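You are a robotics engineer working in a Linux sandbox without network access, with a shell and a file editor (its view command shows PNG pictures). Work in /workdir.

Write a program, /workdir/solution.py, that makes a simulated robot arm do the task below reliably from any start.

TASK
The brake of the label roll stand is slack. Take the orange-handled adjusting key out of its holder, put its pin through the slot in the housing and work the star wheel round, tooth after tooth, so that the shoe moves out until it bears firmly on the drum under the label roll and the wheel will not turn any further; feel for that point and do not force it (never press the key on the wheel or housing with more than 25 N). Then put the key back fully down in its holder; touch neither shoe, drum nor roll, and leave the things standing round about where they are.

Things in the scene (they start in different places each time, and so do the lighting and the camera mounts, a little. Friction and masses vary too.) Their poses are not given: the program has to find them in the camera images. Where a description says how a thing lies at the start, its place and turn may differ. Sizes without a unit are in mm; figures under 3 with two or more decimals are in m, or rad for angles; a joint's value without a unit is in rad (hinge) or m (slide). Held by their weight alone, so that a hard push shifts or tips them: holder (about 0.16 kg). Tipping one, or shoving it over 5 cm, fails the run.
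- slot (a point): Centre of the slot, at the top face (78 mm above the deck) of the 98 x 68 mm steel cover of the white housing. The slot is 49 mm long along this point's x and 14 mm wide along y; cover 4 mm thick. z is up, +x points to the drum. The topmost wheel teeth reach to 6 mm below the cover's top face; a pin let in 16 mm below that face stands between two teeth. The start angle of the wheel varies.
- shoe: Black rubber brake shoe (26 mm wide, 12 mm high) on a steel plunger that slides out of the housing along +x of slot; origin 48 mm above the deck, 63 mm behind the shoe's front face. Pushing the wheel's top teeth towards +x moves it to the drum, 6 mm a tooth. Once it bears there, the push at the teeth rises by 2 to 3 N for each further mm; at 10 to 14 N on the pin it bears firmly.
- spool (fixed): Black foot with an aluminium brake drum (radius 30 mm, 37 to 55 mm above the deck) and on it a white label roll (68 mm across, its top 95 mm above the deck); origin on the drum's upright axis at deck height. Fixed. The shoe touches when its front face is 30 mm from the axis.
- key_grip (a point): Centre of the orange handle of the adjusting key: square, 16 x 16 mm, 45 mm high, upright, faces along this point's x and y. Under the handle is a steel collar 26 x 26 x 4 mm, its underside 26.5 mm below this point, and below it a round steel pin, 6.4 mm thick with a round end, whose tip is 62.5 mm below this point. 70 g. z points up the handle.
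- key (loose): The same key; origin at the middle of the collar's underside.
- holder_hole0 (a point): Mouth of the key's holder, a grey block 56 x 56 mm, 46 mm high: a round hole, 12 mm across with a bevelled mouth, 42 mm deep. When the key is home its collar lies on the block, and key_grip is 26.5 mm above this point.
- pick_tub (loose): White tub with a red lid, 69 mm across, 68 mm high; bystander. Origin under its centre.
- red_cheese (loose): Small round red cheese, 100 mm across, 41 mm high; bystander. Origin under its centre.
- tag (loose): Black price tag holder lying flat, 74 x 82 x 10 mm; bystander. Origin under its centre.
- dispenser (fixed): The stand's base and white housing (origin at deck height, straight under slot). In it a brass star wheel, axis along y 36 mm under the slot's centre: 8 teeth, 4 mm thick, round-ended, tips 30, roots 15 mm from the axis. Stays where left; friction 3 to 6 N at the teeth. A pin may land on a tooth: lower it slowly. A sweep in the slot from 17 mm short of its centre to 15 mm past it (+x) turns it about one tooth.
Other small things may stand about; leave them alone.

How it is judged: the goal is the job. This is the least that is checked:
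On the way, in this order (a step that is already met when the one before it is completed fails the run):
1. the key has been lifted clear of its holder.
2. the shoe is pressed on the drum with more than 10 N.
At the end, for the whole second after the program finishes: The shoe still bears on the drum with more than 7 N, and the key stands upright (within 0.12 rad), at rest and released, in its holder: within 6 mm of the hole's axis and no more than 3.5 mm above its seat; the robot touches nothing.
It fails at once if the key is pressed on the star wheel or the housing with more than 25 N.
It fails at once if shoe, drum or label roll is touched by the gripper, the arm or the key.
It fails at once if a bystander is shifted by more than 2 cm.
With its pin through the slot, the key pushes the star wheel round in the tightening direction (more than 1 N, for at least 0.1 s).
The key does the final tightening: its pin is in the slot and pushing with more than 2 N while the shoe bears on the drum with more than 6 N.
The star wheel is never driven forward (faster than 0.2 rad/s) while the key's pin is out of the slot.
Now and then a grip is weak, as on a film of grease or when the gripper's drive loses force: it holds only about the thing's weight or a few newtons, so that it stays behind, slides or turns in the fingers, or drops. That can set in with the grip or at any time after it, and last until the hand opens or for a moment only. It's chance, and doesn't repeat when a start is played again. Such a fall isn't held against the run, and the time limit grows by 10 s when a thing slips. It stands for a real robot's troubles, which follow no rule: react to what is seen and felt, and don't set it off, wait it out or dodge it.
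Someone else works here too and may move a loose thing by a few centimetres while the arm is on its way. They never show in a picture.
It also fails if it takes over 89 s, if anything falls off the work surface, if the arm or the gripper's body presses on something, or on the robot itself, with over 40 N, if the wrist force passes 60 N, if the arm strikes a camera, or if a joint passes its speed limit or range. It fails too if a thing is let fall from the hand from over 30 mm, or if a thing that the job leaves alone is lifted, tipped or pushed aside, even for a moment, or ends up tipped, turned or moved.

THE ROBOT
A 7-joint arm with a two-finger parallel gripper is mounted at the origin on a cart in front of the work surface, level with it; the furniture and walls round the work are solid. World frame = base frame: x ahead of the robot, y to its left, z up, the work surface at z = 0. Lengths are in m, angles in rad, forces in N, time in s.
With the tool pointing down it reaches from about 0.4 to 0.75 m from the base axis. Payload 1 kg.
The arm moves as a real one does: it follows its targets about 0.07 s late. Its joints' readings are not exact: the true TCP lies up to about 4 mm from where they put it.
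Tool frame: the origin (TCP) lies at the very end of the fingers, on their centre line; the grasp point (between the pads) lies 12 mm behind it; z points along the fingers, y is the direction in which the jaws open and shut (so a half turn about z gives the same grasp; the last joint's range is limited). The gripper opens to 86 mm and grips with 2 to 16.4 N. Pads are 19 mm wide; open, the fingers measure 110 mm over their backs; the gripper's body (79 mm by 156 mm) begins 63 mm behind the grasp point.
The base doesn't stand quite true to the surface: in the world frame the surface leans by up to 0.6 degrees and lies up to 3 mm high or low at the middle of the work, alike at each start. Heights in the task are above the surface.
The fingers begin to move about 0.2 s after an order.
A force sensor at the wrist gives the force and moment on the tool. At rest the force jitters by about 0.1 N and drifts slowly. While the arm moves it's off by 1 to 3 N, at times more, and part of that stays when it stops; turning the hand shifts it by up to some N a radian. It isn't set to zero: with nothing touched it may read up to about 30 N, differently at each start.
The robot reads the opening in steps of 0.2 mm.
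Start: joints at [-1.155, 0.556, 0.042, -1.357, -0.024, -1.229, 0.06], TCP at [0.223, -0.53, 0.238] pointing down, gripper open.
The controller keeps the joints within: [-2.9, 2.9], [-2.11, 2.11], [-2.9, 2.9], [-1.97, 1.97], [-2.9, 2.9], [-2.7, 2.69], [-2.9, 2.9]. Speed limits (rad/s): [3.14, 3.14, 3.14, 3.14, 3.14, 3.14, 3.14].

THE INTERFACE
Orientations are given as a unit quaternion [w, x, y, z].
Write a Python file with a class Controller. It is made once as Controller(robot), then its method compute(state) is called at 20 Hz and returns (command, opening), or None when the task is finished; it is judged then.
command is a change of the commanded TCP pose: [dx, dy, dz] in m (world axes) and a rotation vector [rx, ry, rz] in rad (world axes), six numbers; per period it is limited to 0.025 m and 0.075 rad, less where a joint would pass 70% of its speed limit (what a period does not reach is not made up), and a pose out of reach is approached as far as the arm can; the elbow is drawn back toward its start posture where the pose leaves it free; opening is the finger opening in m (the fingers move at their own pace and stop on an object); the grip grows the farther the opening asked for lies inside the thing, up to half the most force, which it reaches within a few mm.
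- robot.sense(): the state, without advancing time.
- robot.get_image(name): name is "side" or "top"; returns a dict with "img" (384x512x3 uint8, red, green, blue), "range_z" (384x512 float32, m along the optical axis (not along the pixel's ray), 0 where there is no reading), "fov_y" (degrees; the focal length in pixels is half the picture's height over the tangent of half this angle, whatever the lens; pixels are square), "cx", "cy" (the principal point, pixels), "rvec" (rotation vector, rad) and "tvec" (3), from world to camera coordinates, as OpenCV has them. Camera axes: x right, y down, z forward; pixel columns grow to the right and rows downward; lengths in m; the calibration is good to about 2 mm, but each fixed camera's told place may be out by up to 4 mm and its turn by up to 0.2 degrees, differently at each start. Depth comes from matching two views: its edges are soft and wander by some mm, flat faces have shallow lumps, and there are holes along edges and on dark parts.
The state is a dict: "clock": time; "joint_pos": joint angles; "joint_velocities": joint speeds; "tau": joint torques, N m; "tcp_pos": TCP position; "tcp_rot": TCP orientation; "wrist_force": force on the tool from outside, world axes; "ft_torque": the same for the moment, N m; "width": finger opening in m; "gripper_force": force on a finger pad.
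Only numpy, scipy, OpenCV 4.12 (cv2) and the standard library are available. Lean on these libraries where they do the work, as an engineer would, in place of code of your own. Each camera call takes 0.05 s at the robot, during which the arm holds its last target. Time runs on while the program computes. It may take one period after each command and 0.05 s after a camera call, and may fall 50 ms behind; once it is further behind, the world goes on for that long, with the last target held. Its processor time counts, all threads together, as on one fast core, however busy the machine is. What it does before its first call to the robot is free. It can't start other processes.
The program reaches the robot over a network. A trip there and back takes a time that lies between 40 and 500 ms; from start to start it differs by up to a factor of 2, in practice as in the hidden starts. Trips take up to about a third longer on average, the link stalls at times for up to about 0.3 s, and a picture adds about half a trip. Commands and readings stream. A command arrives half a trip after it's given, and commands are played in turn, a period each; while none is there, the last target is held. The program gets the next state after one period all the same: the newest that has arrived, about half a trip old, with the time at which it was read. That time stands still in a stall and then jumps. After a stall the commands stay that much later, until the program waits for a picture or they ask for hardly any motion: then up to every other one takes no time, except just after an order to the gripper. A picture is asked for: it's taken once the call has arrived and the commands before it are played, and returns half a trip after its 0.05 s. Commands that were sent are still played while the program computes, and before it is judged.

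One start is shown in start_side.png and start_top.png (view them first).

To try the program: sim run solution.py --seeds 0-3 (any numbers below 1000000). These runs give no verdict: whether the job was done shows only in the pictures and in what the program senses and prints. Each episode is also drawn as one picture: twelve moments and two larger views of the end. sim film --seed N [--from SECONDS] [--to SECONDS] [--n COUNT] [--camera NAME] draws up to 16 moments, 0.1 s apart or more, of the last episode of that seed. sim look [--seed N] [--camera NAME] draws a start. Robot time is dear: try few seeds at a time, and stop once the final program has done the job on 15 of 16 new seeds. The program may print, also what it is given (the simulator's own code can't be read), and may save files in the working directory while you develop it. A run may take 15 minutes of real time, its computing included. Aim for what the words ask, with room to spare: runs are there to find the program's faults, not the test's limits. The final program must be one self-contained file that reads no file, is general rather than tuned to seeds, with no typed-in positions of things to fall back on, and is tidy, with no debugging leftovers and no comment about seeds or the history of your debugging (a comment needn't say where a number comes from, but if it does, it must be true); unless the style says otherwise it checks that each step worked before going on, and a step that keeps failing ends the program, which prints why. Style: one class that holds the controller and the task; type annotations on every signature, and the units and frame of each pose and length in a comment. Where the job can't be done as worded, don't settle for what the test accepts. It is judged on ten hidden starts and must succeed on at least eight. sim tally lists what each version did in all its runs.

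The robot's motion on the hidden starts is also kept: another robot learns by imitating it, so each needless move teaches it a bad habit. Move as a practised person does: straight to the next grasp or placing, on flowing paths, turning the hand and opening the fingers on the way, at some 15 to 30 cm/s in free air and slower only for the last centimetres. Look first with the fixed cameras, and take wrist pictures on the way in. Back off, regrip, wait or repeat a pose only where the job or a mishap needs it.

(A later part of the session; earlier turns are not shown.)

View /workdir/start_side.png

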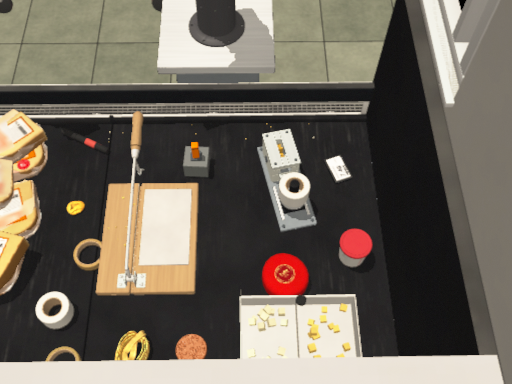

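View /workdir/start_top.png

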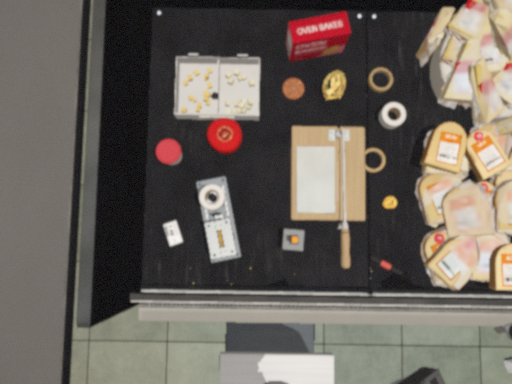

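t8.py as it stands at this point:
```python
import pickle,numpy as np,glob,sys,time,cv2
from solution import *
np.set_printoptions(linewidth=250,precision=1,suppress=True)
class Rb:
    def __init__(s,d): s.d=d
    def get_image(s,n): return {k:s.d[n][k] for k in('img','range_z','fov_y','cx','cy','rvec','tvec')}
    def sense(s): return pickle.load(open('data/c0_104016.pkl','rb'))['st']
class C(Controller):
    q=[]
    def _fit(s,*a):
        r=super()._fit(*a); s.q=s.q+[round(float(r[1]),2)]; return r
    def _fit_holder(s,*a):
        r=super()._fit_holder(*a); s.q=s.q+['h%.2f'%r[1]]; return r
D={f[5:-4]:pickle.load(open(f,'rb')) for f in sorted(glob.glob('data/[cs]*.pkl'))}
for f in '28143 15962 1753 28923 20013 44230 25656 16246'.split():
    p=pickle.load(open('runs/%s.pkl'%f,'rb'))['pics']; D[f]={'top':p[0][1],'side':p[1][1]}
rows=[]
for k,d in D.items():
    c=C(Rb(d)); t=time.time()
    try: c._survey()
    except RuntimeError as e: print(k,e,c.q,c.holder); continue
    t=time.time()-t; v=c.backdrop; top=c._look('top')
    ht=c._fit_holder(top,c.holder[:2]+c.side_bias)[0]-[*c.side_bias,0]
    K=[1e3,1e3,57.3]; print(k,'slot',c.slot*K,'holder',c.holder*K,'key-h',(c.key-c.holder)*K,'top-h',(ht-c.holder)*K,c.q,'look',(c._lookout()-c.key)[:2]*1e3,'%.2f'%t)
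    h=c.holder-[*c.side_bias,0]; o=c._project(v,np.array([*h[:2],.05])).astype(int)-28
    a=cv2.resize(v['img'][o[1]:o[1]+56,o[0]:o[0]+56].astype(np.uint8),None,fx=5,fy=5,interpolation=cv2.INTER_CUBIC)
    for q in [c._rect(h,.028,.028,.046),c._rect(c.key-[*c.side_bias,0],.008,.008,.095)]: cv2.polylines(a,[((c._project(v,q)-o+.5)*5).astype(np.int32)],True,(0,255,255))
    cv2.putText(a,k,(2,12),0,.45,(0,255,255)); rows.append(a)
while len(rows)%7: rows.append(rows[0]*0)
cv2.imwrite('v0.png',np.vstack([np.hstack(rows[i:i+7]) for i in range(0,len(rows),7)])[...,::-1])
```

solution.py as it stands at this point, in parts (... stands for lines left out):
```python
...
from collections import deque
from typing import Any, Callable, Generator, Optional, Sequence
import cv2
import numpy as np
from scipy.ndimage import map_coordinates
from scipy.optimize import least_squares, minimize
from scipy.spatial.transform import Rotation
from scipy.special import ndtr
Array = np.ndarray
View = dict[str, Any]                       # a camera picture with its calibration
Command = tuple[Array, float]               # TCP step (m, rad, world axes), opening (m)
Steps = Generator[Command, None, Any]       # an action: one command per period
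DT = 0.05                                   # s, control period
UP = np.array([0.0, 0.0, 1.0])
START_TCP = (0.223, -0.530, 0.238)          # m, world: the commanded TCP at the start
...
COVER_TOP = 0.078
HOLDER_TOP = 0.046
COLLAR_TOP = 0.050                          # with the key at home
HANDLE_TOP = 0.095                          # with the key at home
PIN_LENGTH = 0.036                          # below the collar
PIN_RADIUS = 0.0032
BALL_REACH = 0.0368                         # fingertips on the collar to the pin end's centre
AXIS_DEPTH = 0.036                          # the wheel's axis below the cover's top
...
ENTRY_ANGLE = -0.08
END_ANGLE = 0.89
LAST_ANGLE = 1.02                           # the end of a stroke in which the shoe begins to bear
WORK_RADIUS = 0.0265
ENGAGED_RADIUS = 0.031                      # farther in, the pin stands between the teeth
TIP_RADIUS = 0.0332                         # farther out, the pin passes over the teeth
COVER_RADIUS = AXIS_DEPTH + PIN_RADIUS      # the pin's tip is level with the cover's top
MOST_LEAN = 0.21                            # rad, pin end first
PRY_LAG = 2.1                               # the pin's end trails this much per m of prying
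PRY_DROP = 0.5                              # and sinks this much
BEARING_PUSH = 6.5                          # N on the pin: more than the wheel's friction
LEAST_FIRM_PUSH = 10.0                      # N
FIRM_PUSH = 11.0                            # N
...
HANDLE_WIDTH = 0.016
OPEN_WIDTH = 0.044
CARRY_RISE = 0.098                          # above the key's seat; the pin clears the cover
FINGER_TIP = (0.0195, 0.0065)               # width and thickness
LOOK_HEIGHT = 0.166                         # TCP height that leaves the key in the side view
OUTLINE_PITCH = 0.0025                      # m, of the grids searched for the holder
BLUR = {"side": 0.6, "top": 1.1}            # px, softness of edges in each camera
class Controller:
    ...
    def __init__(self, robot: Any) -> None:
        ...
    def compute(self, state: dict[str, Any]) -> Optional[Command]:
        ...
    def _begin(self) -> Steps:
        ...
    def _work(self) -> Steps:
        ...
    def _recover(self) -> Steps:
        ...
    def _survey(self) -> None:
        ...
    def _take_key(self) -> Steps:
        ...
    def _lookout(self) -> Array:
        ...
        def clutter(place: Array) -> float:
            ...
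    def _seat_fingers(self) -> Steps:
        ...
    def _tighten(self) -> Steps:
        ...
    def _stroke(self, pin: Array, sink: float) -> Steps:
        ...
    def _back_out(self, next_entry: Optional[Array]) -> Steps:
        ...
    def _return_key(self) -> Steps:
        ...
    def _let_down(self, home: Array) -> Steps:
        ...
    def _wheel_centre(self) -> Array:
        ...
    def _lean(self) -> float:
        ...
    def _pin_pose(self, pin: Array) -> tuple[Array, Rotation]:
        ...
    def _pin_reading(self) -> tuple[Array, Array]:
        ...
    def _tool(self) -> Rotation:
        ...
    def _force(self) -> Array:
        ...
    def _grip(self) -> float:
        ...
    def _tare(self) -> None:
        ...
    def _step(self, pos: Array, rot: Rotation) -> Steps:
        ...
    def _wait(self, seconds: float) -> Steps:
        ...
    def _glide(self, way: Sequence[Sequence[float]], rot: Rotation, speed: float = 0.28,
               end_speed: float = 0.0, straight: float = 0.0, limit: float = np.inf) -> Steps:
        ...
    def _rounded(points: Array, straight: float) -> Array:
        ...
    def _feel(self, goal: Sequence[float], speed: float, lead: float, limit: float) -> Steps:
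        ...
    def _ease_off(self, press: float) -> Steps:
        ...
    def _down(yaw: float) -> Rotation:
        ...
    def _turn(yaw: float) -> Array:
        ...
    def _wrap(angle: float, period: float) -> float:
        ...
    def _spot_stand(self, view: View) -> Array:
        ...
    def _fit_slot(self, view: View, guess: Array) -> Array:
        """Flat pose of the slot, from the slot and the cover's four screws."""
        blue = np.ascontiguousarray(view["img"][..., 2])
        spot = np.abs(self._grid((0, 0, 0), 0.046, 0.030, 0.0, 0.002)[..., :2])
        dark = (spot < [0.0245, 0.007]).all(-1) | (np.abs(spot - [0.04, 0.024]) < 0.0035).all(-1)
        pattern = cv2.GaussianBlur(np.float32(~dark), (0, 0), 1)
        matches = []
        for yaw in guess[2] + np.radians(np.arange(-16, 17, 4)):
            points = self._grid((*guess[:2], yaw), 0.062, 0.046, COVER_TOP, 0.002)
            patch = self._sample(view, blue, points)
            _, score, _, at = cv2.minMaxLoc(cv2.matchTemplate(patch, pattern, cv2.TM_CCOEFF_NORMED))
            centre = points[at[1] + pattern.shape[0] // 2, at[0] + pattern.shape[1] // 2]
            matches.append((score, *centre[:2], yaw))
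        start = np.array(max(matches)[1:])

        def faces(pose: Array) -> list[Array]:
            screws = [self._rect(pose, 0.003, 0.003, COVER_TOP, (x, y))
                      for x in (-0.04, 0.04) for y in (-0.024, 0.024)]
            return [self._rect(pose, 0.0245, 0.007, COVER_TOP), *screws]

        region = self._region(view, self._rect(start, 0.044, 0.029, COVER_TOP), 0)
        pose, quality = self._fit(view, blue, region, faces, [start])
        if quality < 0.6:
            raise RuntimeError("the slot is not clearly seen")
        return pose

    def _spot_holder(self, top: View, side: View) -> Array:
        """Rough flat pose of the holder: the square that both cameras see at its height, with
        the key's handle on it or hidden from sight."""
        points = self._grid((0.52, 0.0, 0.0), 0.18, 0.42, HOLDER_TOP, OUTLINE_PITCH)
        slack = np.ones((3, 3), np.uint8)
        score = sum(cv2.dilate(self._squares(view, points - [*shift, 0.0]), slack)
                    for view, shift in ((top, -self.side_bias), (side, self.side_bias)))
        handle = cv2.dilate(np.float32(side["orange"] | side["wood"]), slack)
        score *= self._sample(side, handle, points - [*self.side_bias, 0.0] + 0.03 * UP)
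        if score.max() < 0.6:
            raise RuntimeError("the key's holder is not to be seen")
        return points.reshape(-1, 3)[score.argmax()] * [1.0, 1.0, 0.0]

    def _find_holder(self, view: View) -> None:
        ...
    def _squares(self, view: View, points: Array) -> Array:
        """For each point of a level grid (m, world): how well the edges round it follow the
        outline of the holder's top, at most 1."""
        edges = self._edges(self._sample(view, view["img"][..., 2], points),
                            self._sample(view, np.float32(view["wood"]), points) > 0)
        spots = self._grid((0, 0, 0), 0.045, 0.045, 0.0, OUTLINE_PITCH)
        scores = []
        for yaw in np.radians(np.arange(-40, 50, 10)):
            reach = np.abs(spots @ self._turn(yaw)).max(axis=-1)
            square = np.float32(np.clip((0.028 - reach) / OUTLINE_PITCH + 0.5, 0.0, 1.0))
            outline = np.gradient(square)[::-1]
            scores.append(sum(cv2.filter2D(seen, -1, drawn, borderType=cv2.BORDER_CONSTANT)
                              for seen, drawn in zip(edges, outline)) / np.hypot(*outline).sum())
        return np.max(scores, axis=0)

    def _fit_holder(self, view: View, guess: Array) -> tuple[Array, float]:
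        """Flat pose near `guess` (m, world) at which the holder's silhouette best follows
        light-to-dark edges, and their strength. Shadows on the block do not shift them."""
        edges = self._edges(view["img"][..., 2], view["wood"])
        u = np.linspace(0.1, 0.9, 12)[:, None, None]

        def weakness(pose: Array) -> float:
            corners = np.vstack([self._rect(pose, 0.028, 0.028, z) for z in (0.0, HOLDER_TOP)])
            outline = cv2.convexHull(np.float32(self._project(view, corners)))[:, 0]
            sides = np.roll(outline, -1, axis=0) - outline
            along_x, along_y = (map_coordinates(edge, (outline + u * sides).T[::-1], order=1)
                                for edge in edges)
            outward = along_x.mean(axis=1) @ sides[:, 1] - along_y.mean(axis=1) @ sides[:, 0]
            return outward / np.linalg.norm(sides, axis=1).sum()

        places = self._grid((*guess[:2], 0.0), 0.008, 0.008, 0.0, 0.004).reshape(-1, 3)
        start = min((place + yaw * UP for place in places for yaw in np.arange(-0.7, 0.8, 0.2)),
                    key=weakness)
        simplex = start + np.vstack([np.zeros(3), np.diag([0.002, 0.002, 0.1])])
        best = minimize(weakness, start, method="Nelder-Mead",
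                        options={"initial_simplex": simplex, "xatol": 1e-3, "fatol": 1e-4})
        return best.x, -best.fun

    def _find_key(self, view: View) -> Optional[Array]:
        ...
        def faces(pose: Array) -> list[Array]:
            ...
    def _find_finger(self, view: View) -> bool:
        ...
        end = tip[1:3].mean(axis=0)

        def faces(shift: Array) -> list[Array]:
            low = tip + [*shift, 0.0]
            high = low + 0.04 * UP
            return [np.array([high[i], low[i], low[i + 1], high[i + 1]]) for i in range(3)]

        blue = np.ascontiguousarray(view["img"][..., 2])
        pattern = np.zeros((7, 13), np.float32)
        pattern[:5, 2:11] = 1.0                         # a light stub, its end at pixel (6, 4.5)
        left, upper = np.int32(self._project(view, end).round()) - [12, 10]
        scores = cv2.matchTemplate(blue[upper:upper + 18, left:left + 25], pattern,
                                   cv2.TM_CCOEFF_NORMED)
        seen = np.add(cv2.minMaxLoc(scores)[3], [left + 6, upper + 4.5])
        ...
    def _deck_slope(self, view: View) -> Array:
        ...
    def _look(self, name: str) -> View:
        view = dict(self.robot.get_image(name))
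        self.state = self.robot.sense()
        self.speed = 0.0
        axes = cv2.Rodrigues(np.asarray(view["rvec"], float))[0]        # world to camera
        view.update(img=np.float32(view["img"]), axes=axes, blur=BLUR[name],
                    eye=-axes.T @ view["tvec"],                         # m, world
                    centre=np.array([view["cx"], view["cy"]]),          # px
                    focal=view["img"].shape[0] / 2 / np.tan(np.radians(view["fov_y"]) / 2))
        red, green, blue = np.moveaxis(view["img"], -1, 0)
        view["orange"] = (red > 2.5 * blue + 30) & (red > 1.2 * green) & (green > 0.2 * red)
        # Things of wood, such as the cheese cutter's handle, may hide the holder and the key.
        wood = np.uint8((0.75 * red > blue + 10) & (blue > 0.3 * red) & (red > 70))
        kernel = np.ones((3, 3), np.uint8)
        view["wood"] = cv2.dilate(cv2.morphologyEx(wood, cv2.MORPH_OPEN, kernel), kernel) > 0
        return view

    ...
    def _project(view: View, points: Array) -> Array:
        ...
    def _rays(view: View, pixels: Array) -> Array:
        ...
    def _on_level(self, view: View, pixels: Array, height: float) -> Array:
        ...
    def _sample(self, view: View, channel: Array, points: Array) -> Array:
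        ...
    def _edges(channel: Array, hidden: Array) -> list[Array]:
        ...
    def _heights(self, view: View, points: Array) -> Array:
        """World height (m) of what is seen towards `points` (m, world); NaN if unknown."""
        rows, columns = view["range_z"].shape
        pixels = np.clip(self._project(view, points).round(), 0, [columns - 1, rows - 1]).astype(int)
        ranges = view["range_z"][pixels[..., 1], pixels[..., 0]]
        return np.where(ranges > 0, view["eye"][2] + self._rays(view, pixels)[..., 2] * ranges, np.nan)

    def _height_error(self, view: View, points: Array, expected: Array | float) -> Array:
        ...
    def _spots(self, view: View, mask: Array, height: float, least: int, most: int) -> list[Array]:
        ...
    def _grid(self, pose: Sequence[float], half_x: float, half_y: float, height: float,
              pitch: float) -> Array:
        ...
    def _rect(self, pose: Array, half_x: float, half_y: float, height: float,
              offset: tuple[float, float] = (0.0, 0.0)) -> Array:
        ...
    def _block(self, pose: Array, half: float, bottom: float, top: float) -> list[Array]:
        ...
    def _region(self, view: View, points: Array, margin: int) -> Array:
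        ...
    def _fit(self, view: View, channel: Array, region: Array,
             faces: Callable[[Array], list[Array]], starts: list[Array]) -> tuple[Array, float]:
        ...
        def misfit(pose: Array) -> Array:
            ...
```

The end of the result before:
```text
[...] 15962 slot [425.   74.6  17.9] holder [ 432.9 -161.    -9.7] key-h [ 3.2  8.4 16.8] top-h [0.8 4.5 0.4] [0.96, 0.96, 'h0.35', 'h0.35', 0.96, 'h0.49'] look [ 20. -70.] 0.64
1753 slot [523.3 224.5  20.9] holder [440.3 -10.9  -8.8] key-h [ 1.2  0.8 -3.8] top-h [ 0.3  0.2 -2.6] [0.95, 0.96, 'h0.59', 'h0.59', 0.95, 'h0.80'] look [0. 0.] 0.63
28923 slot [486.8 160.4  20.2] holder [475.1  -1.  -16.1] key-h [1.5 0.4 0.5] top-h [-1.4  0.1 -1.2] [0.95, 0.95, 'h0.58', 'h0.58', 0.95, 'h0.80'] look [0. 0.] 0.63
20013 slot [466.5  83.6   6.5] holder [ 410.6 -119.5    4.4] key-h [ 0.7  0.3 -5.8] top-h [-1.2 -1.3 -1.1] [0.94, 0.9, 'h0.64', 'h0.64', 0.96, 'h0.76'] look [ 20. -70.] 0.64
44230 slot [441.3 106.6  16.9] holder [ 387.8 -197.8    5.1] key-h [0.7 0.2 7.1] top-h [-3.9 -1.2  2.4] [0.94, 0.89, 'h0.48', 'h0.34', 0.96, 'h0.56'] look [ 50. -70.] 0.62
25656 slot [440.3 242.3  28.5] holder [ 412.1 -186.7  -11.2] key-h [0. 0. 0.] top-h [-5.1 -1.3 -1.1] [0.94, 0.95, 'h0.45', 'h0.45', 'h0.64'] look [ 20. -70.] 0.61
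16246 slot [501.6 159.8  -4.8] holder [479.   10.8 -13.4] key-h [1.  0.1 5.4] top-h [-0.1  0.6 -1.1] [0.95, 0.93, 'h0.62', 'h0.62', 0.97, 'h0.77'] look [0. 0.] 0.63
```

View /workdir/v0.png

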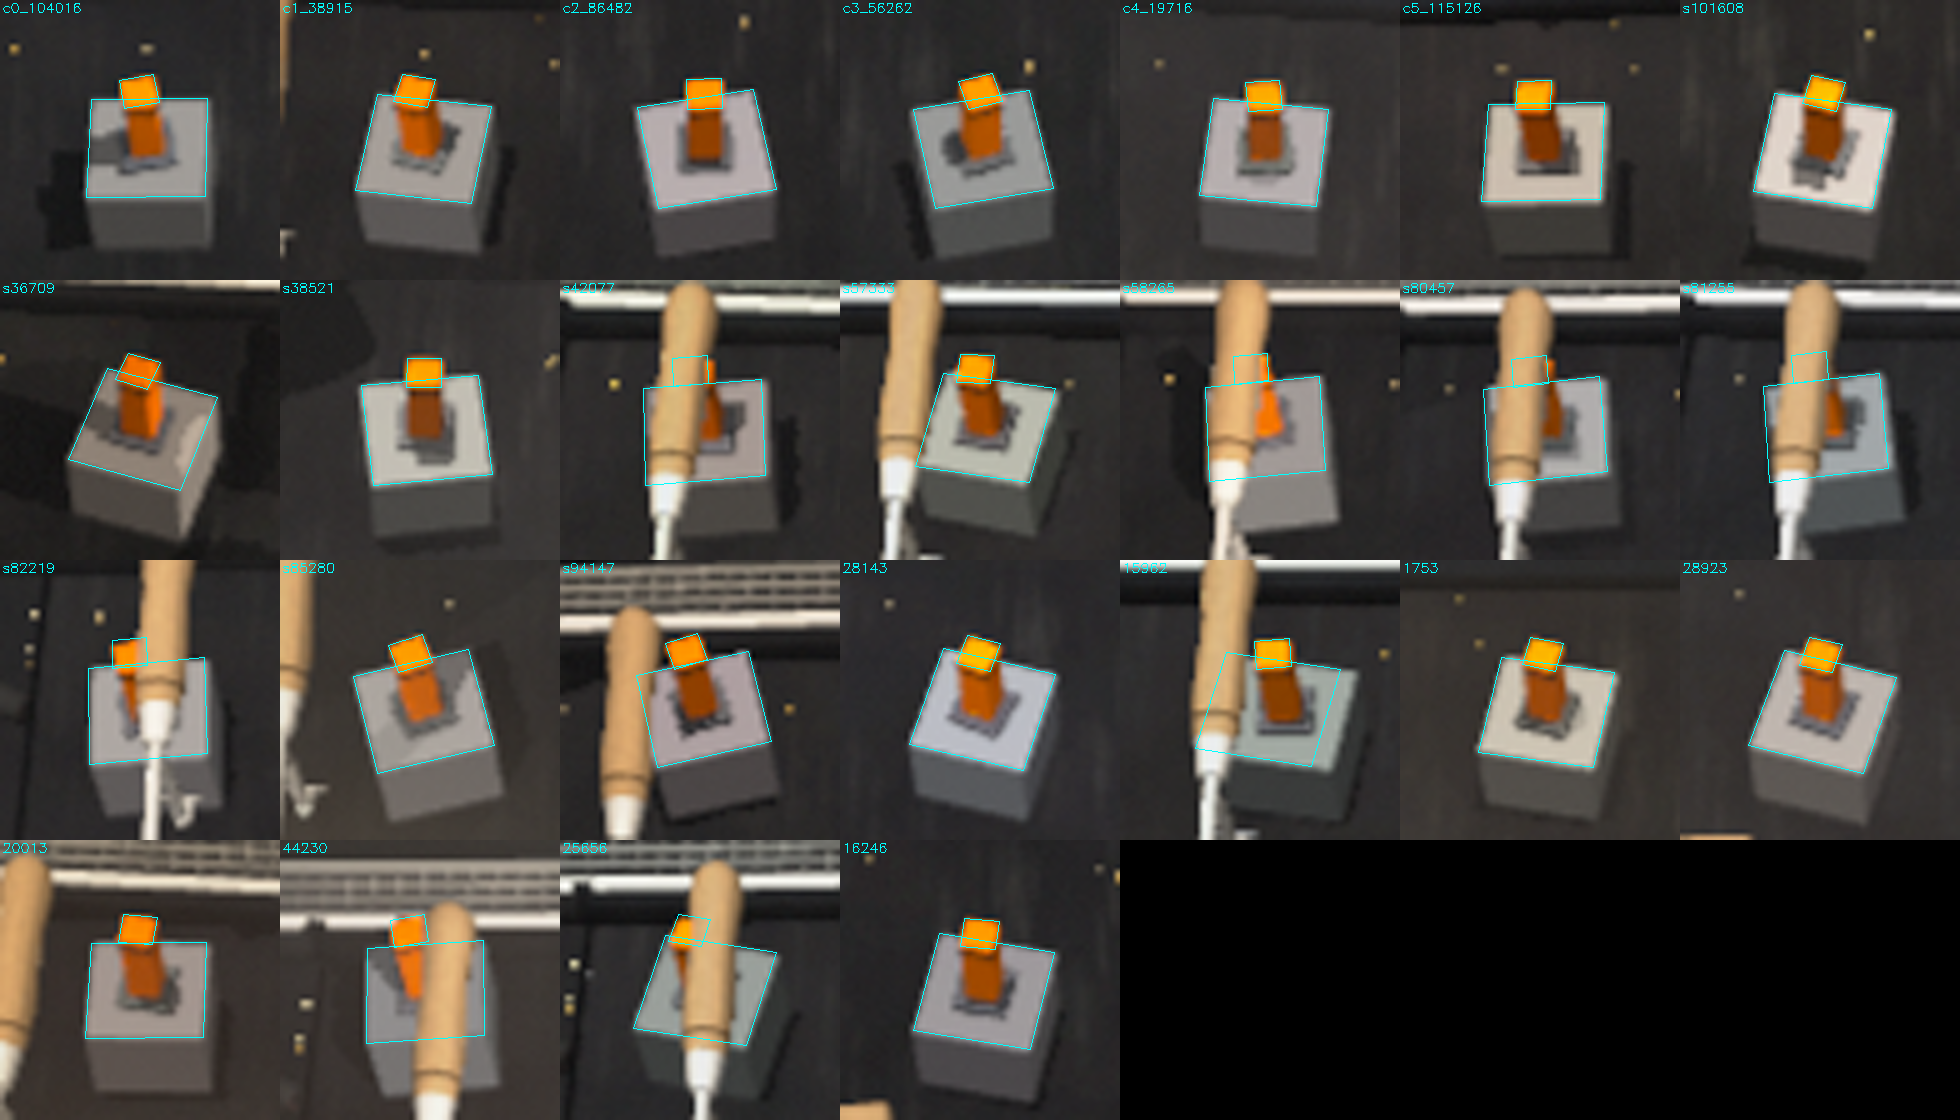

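```bash
cd /workdir; python - <<'E'
s=open('solution.py').read()
def rep(a,b):
    global s
    assert a in s,a
    s=s.replace(a,b)
rep('''        blue = np.ascontiguousarray(view["img"][..., 2])
        spot =''','''        blue = view["img"][..., 2] + 1.0
        blue /= cv2.morphologyEx(blue, cv2.MORPH_CLOSE, np.ones((11, 11)))      # evens out shadows
        spot =''')
rep('''        view["wood"] = cv2''','''        pixels = np.moveaxis(np.indices(red.shape)[::-1], 0, -1)
        heights = view["eye"][2] + self._rays(view, pixels)[..., 2] * view["range_z"]
        view["heights"] = np.where(view["range_z"] > 0, heights, np.nan)        # m, world
        view["wood"] = cv2''')
rep('''kernel), kernel) > 0
''','''kernel), kernel) > 0
        view["screen"] = view["wood"] | (view["heights"] > HANDLE_TOP - 0.01)
''')
rep('''        ranges = view["range_z"][pixels[..., 1], pixels[..., 0]]
        return np.where(ranges > 0, view["eye"][2] + self._rays(view, pixels)[..., 2] * ranges, np.nan)
''','''        return view["heights"][pixels[..., 1], pixels[..., 0]]
''')
rep('np.float32(view["wood"]), points) > 0)','np.float32(view["screen"]), points) > 0)')
rep('self._edges(view["img"][..., 2], view["wood"])','self._edges(view["img"][..., 2], view["screen"])')
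open('solution.py','w').write(s)
E
sed -i "s/    def sense(s): return pickle.load(open('data\/c0_104016.pkl','rb'))\['st'\]/    st=pickle.load(open('data\/c0_104016.pkl','rb'))['st']\n    def sense(s): return s.st/" t8.py; python t8.py
```

View /workdir/v0.png

```text
c0_104016 slot [477.5 201.7  14.3] holder [466.3 -38.9  -1. ] key-h [ 1.2 -0.2 11.7] top-h [-1.  -1.6 -1.2] [0.96, 0.93, 'h0.62', 'h0.62', 0.96, 'h0.74'] look [0. 0.] 0.76
c1_38915 slot [508.2 160.3  36. ] holder [ 452.4 -100.8   -6.2] key-h [ 0.4  0.2 -3.4] top-h [-0.5 -1.7 -0.1] [0.96, 0.92, 'h0.62', 'h0.62', 0.95, 'h0.75'] look [0. 0.] 0.66
c2_86482 slot [483.2 200.   32.3] holder [487.9  57.2  11.1] key-h [ 1.8 -1.  -9.1] top-h [ 1.3 -0.9  0. ] [0.96, 0.95, 'h0.64', 'h0.65', 0.97, 'h0.79'] look [0. 0.] 0.66
c3_56262 slot [446.9 220.6 -12. ] holder [464.   57.5  12.1] key-h [ 1.1 -1.1  4.7] top-h [-0.4 -0.8  0.3] [0.96, 0.92, 'h0.63', 'h0.63', 0.96, 'h0.76'] look [0. 0.] 0.71
c4_19716 slot [459.1 162.1  18.1] holder [447.8  11.   -1.4] key-h [ 1.3  0.  10.2] top-h [-1.4 -0.3 -0.5] [0.97, 0.95, 'h0.61', 'h0.61', 0.97, 'h0.79'] look [0. 0.] 0.64
c5_115126 slot [434.2 105.8  25.3] holder [448.9 -87.   -1.3] key-h [2.  1.  0.3] top-h [-0.5 -0.6 -0.4] [0.95, 0.95, 'h0.57', 'h0.57', 0.94, 'h0.79'] look [0. 0.] 0.67
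s101608 slot [531.  227.7  -7. ] holder [481.2  56.1 -10.3] key-h [ 1.3  0.8 -5.4] top-h [-0.1  1.2 -1.8] [0.96, 0.95, 'h0.63', 'h0.63', 0.95, 'h0.79'] look [0. 0.] 0.65
s111226 the key is not in its holder [0.92, 0.69, 'h0.31', 'h0.31'] [ 0.4  0.2 -0.1]
s36709 slot [417.6 138.3  -5.8] holder [436.3 -37.1 -14.5] key-h [ 1.2 -0.8 -2.2] top-h [-1.8 -0.2 -0.7] [0.95, 0.94, 'h0.62', 'h0.62', 0.95, 'h0.72'] look [0. 0.] 0.64
s38521 slot [461.9 136.2   2.8] holder [459.2  21.9   9.7] key-h [ 1.2 -1.1 -6.5] top-h [ 0.6 -0.6  0.7] [0.95, 0.95, 'h0.61', 'h0.61', 0.96, 'h0.78'] look [0. 0.] 0.63
s42077 slot [434.8 191.3  38.2] holder [ 422.4 -174.7    7.8] key-h [0. 0. 0.] top-h [-4.6 -2.7 -4.6] [0.96, 0.94, 'h0.45', 'h0.31', 'h0.51'] look [ 20. -70.] 0.61
s57333 slot [495.3 150.7  10. ] holder [ 427.1 -148.1  -13.3] key-h [ 1.2 -0.  11.9] top-h [-2.6 -2.  -4.2] [0.96, 0.94, 'h0.38', 'h0.37', 0.96, 'h0.55'] look [ 20. -70.] 0.63
s58265 slot [441.6  32.3  35.1] holder [ 429.3 -171.     7.5] key-h [0. 0. 0.] top-h [-3.4 -4.9 -3.2] [0.96, 0.87, 'h0.52', 'h0.35', 'h0.41'] look [ 20. -70.] 0.60
s80457 slot [446.5  92.    4.4] holder [ 417.6 -174.9    4.2] key-h [0. 0. 0.] top-h [-4.4  1.4 -2.7] [0.95, 0.93, 'h0.40', 'h0.40', 'h0.62'] look [ 20. -70.] 0.61
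s81255 slot [550.5 150.2  20.9] holder [ 422.9 -171.1    9. ] key-h [0. 0. 0.] top-h [-2.3 -2.6 -0.1] [0.95, 0.92, 'h0.51', 'h0.30', 'h0.56'] look [ 20. -70.] 0.61
s82219 slot [571.1 144.7  35.8] holder [ 449.4 -192.8    5.1] key-h [0. 0. 0.] top-h [ 4.  -1.6 -2.5] [0.96, 0.91, 'h0.52', 'h0.52', 'h0.50'] look [0. 0.] 0.60
s85280 slot [457.9 164.1  51.9] holder [ 464.8 -119.    15.3] key-h [ 0.4 -0.4  5.1] top-h [-0.5 -1.9  0.7] [0.95, 0.86, 'h0.67', 'h0.67', 0.97, 'h0.76'] look [0. 0.] 0.62
s94147 slot [427.6  81.3   8.6] holder [ 398.3 -147.8   15.8] key-h [ 0.6 -0.8  3.3] top-h [-2.6 -3.  -4.9] [0.95, 0.93, 'h0.45', 'h0.45', 0.95, 'h0.60'] look [ 50. -70.] 0.62
28143 slot [578.1 135.6  19.7] holder [465.1   2.8 -17. ] key-h [ 0.9  0.3 -0.4] top-h [ 0.3 -0.7  0.2] [0.96, 0.93, 'h0.62', 'h0.62', 0.96, 'h0.78'] look [0. 0.] 0.62
15962 slot [425.   74.6  17.9] holder [ 433.4 -162.1  -10.8] key-h [ 2.7  9.6 17.9] top-h [0.3 6.  2. ] [0.96, 0.96, 'h0.32', 'h0.29', 0.96, 'h0.49'] look [ 20. -70.] 0.64
1753 slot [523.3 224.5  20.9] holder [439.9 -10.7 -10. ] key-h [ 1.7  0.5 -2.7] top-h [ 0.7 -0.1 -1.4] [0.96, 0.96, 'h0.58', 'h0.58', 0.95, 'h0.80'] look [0. 0.] 0.63
28923 slot [486.8 160.4  20.1] holder [475.1  -1.  -16. ] key-h [1.5 0.4 0.5] top-h [-1.5  0.1 -1.1] [0.96, 0.95, 'h0.58', 'h0.58', 0.95, 'h0.80'] look [0. 0.] 0.62
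20013 slot [466.5  83.6   6.5] holder [ 411.  -119.5    4.2] key-h [ 0.4  0.3 -5.6] top-h [-1.5 -1.2 -0.9] [0.96, 0.9, 'h0.62', 'h0.62', 0.96, 'h0.76'] look [ 20. -70.] 0.62
44230 slot [441.3 106.6  16.9] holder [ 387.7 -197.8    5.1] key-h [0.8 0.2 7.1] top-h [-3.8 -1.3  2.6] [0.94, 0.89, 'h0.45', 'h0.45', 0.96, 'h0.56'] look [ 50. -70.] 0.63
25656 slot [440.3 242.3  28.3] holder [ 413.  -186.9  -11.6] key-h [ 0.  0. -0.] top-h [-6.1 -1.1 -0.5] [0.95, 0.95, 'h0.43', 'h0.43', 'h0.64'] look [ 20. -70.] 0.60
16246 slot [501.6 159.8  -4.8] holder [478.8  10.9 -13.6] key-h [1.2 0.1 5.5] top-h [ 0.1  0.6 -0.9] [0.96, 0.93, 'h0.62', 'h0.62', 0.97, 'h0.77'] look [0. 0.] 0.62
```

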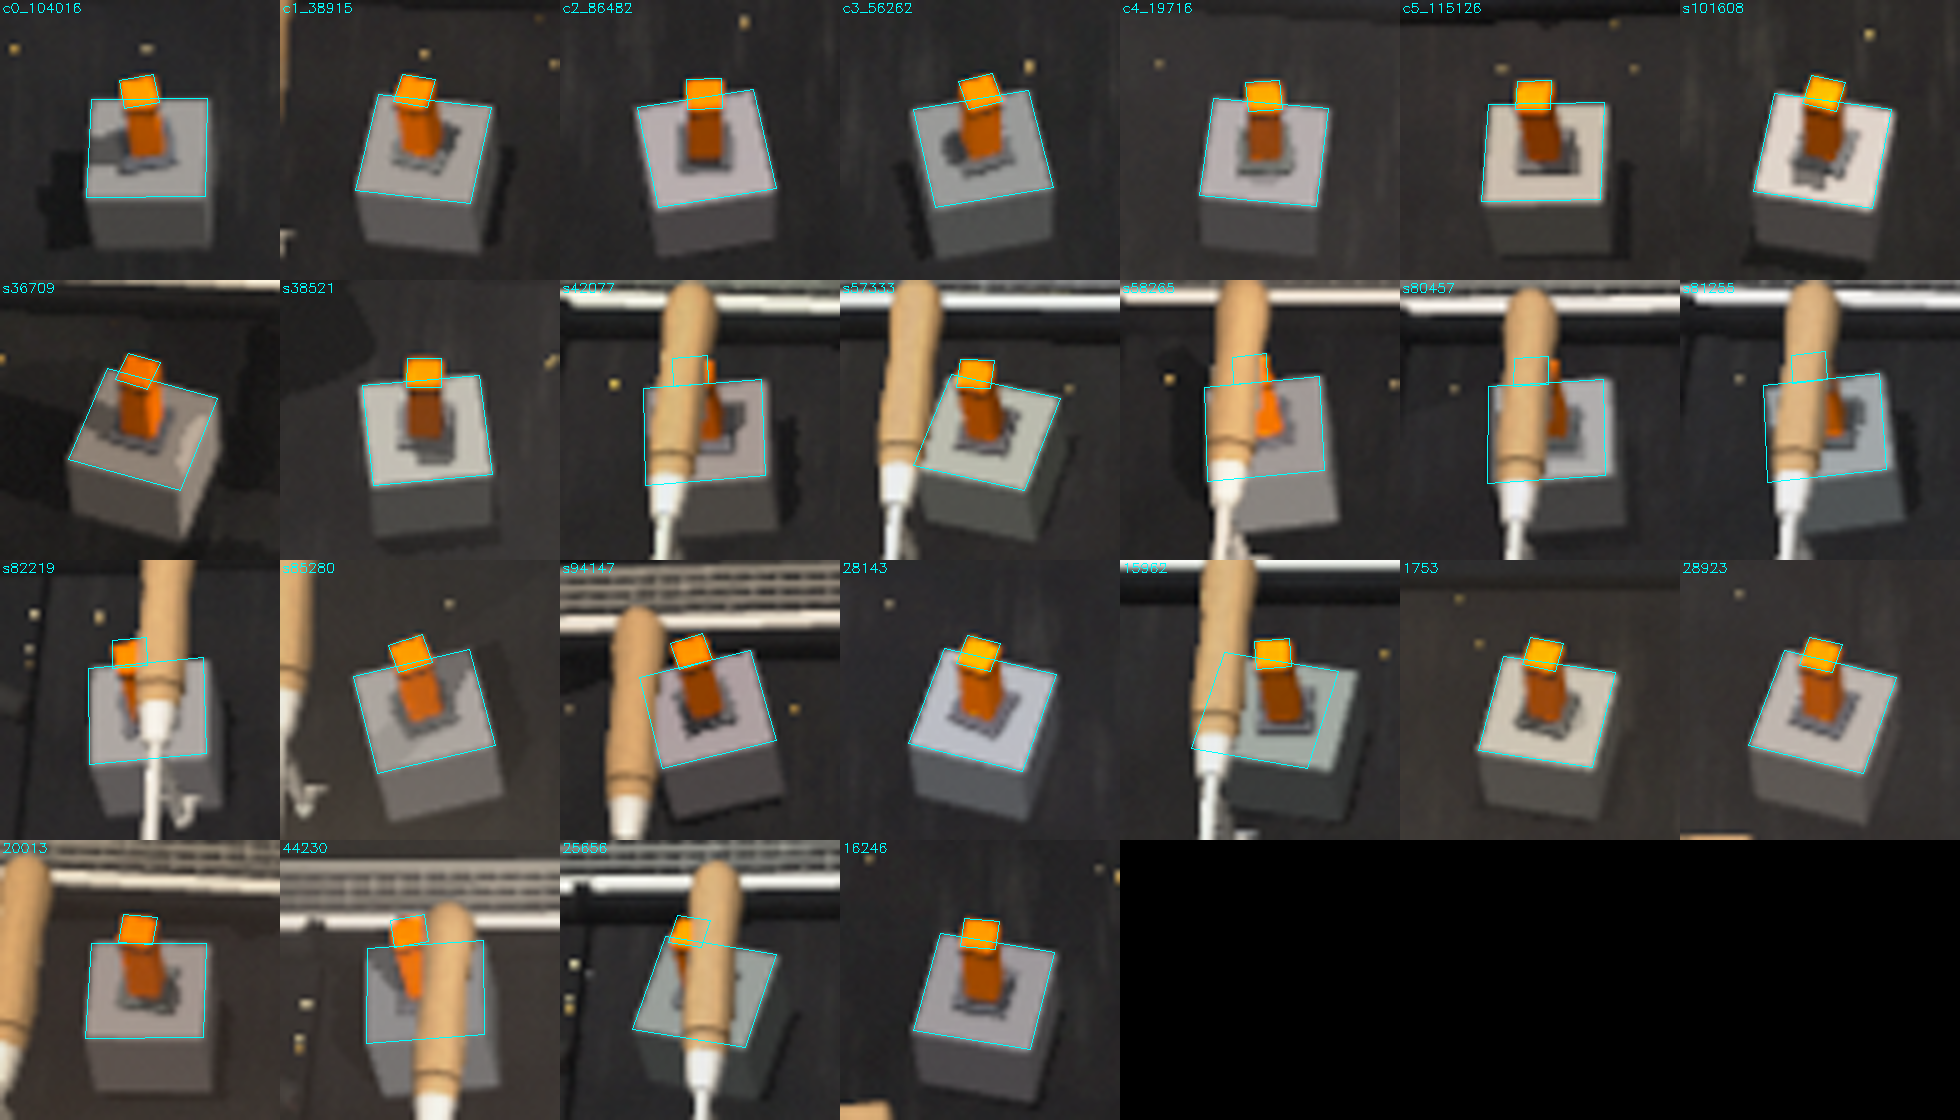

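```bash
cd /workdir; python - <<'E'
s=open('solution.py').read()
def rep(a,b):
    global s
    assert a in s,a
    s=s.replace(a,b)
rep('''            outline = cv2.convexHull(np.float32(self._project(view, corners)))[:, 0]
            sides = np.roll(outline, -1, axis=0) - outline
            along_x, along_y = (map_coordinates(edge, (outline + u * sides).T[::-1], order=1)
''','''            pixels = np.float32(self._project(view, corners))
            outlines = [cv2.convexHull(part)[:, 0] for part in (pixels, pixels[4:])]
            ends = np.vstack(outlines)
            sides = np.vstack([np.roll(outline, -1, axis=0) for outline in outlines]) - ends
            along_x, along_y = (map_coordinates(edge, (ends + u * sides).T[::-1], order=1)
''')
rep("the holder's silhouette best follows\n        light-to-dark edges,","the holder's silhouette and top best follow\n        light-to-dark edges,")
rep('''        if score.max() < 0.6:''','''        score *= np.linalg.norm(points[..., :2] - self.slot[:2], axis=-1) > 0.06
        if score.max() < 0.4:''')
open('solution.py','w').write(s)
E
python t8.py | cut -c1-170; python - <<'E'
import pickle,cv2,numpy as np
d=pickle.load(open('/workdir/data/s111226.pkl','rb'))
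a=np.hstack([d['top']['img'][170:290,180:400],d['side']['img'][100:220,110:330]])
cv2.imwrite('/workdir/v1.png',cv2.resize(a[...,::-1],None,fx=4,fy=4,interpolation=cv2.INTER_CUBIC))
E
```

View /workdir/v1.png

View /workdir/v0.png

```text
c0_104016 slot [477.5 201.7  14.3] holder [466.4 -38.8  -1. ] key-h [ 1.  -0.2 11.7] top-h [-1.1 -1.6 -1.2] [0.96, 0.93, 'h0.65', 'h0.65', 0.96, 'h0.74'] look [0. 0.] 0.6
c1_38915 slot [508.2 160.3  36. ] holder [ 452.5 -100.7   -6.3] key-h [ 0.3  0.1 -3.2] top-h [-0.5 -0.4  0.5] [0.96, 0.92, 'h0.64', 'h0.64', 0.95, 'h0.75'] look [0. 0.] 0
c2_86482 slot [483.2 200.   32.3] holder [488.3  57.   11. ] key-h [ 1.4 -0.8 -9. ] top-h [ 1.  -0.6  0.2] [0.96, 0.95, 'h0.68', 'h0.68', 0.97, 'h0.79'] look [0. 0.] 0.62
c3_56262 slot [446.9 220.6 -12. ] holder [464.3  57.1  12.3] key-h [ 0.8 -0.8  4.5] top-h [-0.7 -0.5  0.2] [0.96, 0.92, 'h0.66', 'h0.66', 0.96, 'h0.76'] look [0. 0.] 0.70
c4_19716 slot [459.1 162.1  18.1] holder [448.2  11.2  -1.6] key-h [ 0.8 -0.3 10.4] top-h [-1.8  0.4 -0.4] [0.97, 0.95, 'h0.67', 'h0.67', 0.97, 'h0.78'] look [0. 0.] 0.63
c5_115126 slot [434.2 105.8  25.3] holder [449.3 -86.5  -1. ] key-h [ 1.5  0.5 -0.1] top-h [-0.9 -0.7 -0.4] [0.95, 0.95, 'h0.64', 'h0.64', 0.94, 'h0.79'] look [0. 0.] 0.6
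s101608 slot [531.  227.7  -7. ] holder [481.5  56.6 -11.2] key-h [ 1.   0.3 -4.5] top-h [-0.3  0.7 -0.8] [0.96, 0.95, 'h0.68', 'h0.68', 0.95, 'h0.79'] look [0. 0.] 0.69
s111226 the key is not in its holder [0.92, 0.69, 'h0.29', 'h0.31'] [ 0.4 -0.1  0.1]
s36709 slot [417.6 138.3  -5.8] holder [436.4 -37.1 -14.6] key-h [ 1.1 -0.9 -2.1] top-h [-1.6  0.3 -0.6] [0.95, 0.94, 'h0.60', 'h0.60', 0.95, 'h0.71'] look [0. 0.] 0.63
s38521 slot [461.9 136.2   2.8] holder [459.3  21.8   9.5] key-h [ 1.1 -1.  -6.3] top-h [ 0.4 -0.3  1. ] [0.95, 0.95, 'h0.66', 'h0.66', 0.96, 'h0.78'] look [0. 0.] 0.64
s42077 slot [434.8 191.3  38.2] holder [ 422.4 -173.4    8.3] key-h [0. 0. 0.] top-h [-3.6 -3.  -7.8] [0.96, 0.94, 'h0.41', 'h0.33', 'h0.47'] look [ 20. -70.] 0.62
s57333 slot [495.3 150.7  10. ] holder [ 427.6 -148.   -13.1] key-h [ 0.7 -0.2 11.7] top-h [-2.4  0.1 -1.7] [0.96, 0.94, 'h0.44', 'h0.44', 0.96, 'h0.56'] look [ 20. -70.]
s58265 slot [441.6  32.3  35.1] holder [ 429.4 -170.4    6.4] key-h [0. 0. 0.] top-h [-3.4 -5.1 -1. ] [0.96, 0.87, 'h0.44', 'h0.39', 'h0.35'] look [ 20. -70.] 0.62
s80457 slot [446.5  92.    4.4] holder [ 417.4 -173.2    7.4] key-h [0. 0. 0.] top-h [-4.  -0.1 -6.3] [0.95, 0.93, 'h0.38', 'h0.38', 'h0.60'] look [ 20. -70.] 0.62
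s81255 slot [550.5 150.2  20.9] holder [ 424.  -170.4   10. ] key-h [0. 0. 0.] top-h [-3.1 -0.8 -3.4] [0.95, 0.92, 'h0.46', 'h0.32', 'h0.55'] look [ 20. -70.] 0.62
s82219 slot [571.1 144.7  35.8] holder [ 450.  -191.8    4.1] key-h [ 0.  0. -0.] top-h [3.3 0.3 0.7] [0.96, 0.91, 'h0.53', 'h0.53', 'h0.48'] look [0. 0.] 0.63
s85280 slot [457.9 164.1  51.9] holder [ 465.1 -119.1   15.8] key-h [ 0.1 -0.4  4.5] top-h [-0.7 -0.6 -0.9] [0.95, 0.86, 'h0.67', 'h0.67', 0.97, 'h0.75'] look [0. 0.] 0.6
s94147 slot [427.6  81.3   8.6] holder [ 398.3 -147.7   15.7] key-h [ 0.6 -0.9  3.5] top-h [-2.7  0.1 -2.4] [0.95, 0.93, 'h0.47', 'h0.47', 0.95, 'h0.59'] look [ 50. -70.]
28143 slot [578.1 135.6  19.7] holder [465.2   2.9 -17.1] key-h [ 0.8  0.2 -0.3] top-h [ 0.4 -0.7  0.3] [0.96, 0.93, 'h0.67', 'h0.67', 0.96, 'h0.78'] look [0. 0.] 0.63
15962 slot [425.   74.6  17.9] holder [ 435.1 -152.    -7.2] key-h [ 1.  -0.6 14.4] top-h [-0.8 -0.6 -2.2] [0.96, 0.96, 'h0.37', 'h0.37', 0.97, 'h0.49'] look [ 20. -70.] 
1753 slot [523.3 224.5  20.9] holder [440.3 -10.5 -10.1] key-h [ 1.3  0.3 -2.6] top-h [ 0.3  0.3 -1.2] [0.96, 0.96, 'h0.64', 'h0.64', 0.95, 'h0.79'] look [0. 0.] 0.64
28923 slot [486.8 160.4  20.1] holder [475.2  -0.6 -17. ] key-h [1.4 0.1 1.8] top-h [-1.7 -0.  -0.1] [0.96, 0.95, 'h0.64', 'h0.64', 0.95, 'h0.79'] look [0. 0.] 0.65
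20013 slot [466.5  83.6   6.5] holder [ 410.5 -119.2    3.6] key-h [ 0.9  0.  -5. ] top-h [-0.6 -0.4 -0.6] [0.96, 0.9, 'h0.64', 'h0.64', 0.96, 'h0.76'] look [ 20. -70.] 0
44230 slot [441.3 106.6  16.9] holder [ 388.  -197.8    5.2] key-h [0.5 0.2 7.1] top-h [-4.1 -0.4  1.6] [0.94, 0.89, 'h0.41', 'h0.33', 0.96, 'h0.56'] look [ 50. -70.] 0.6
25656 slot [440.3 242.3  28.3] holder [ 413.4 -187.1  -12.2] key-h [0. 0. 0.] top-h [-6.   0.6 -1.6] [0.95, 0.95, 'h0.46', 'h0.46', 'h0.63'] look [ 20. -70.] 0.61
16246 slot [501.6 159.8  -4.8] holder [479.4  11.  -14. ] key-h [ 0.6 -0.1  5.9] top-h [-0.4  0.8 -0.4] [0.96, 0.93, 'h0.65', 'h0.65', 0.97, 'h0.77'] look [0. 0.] 0.63
```

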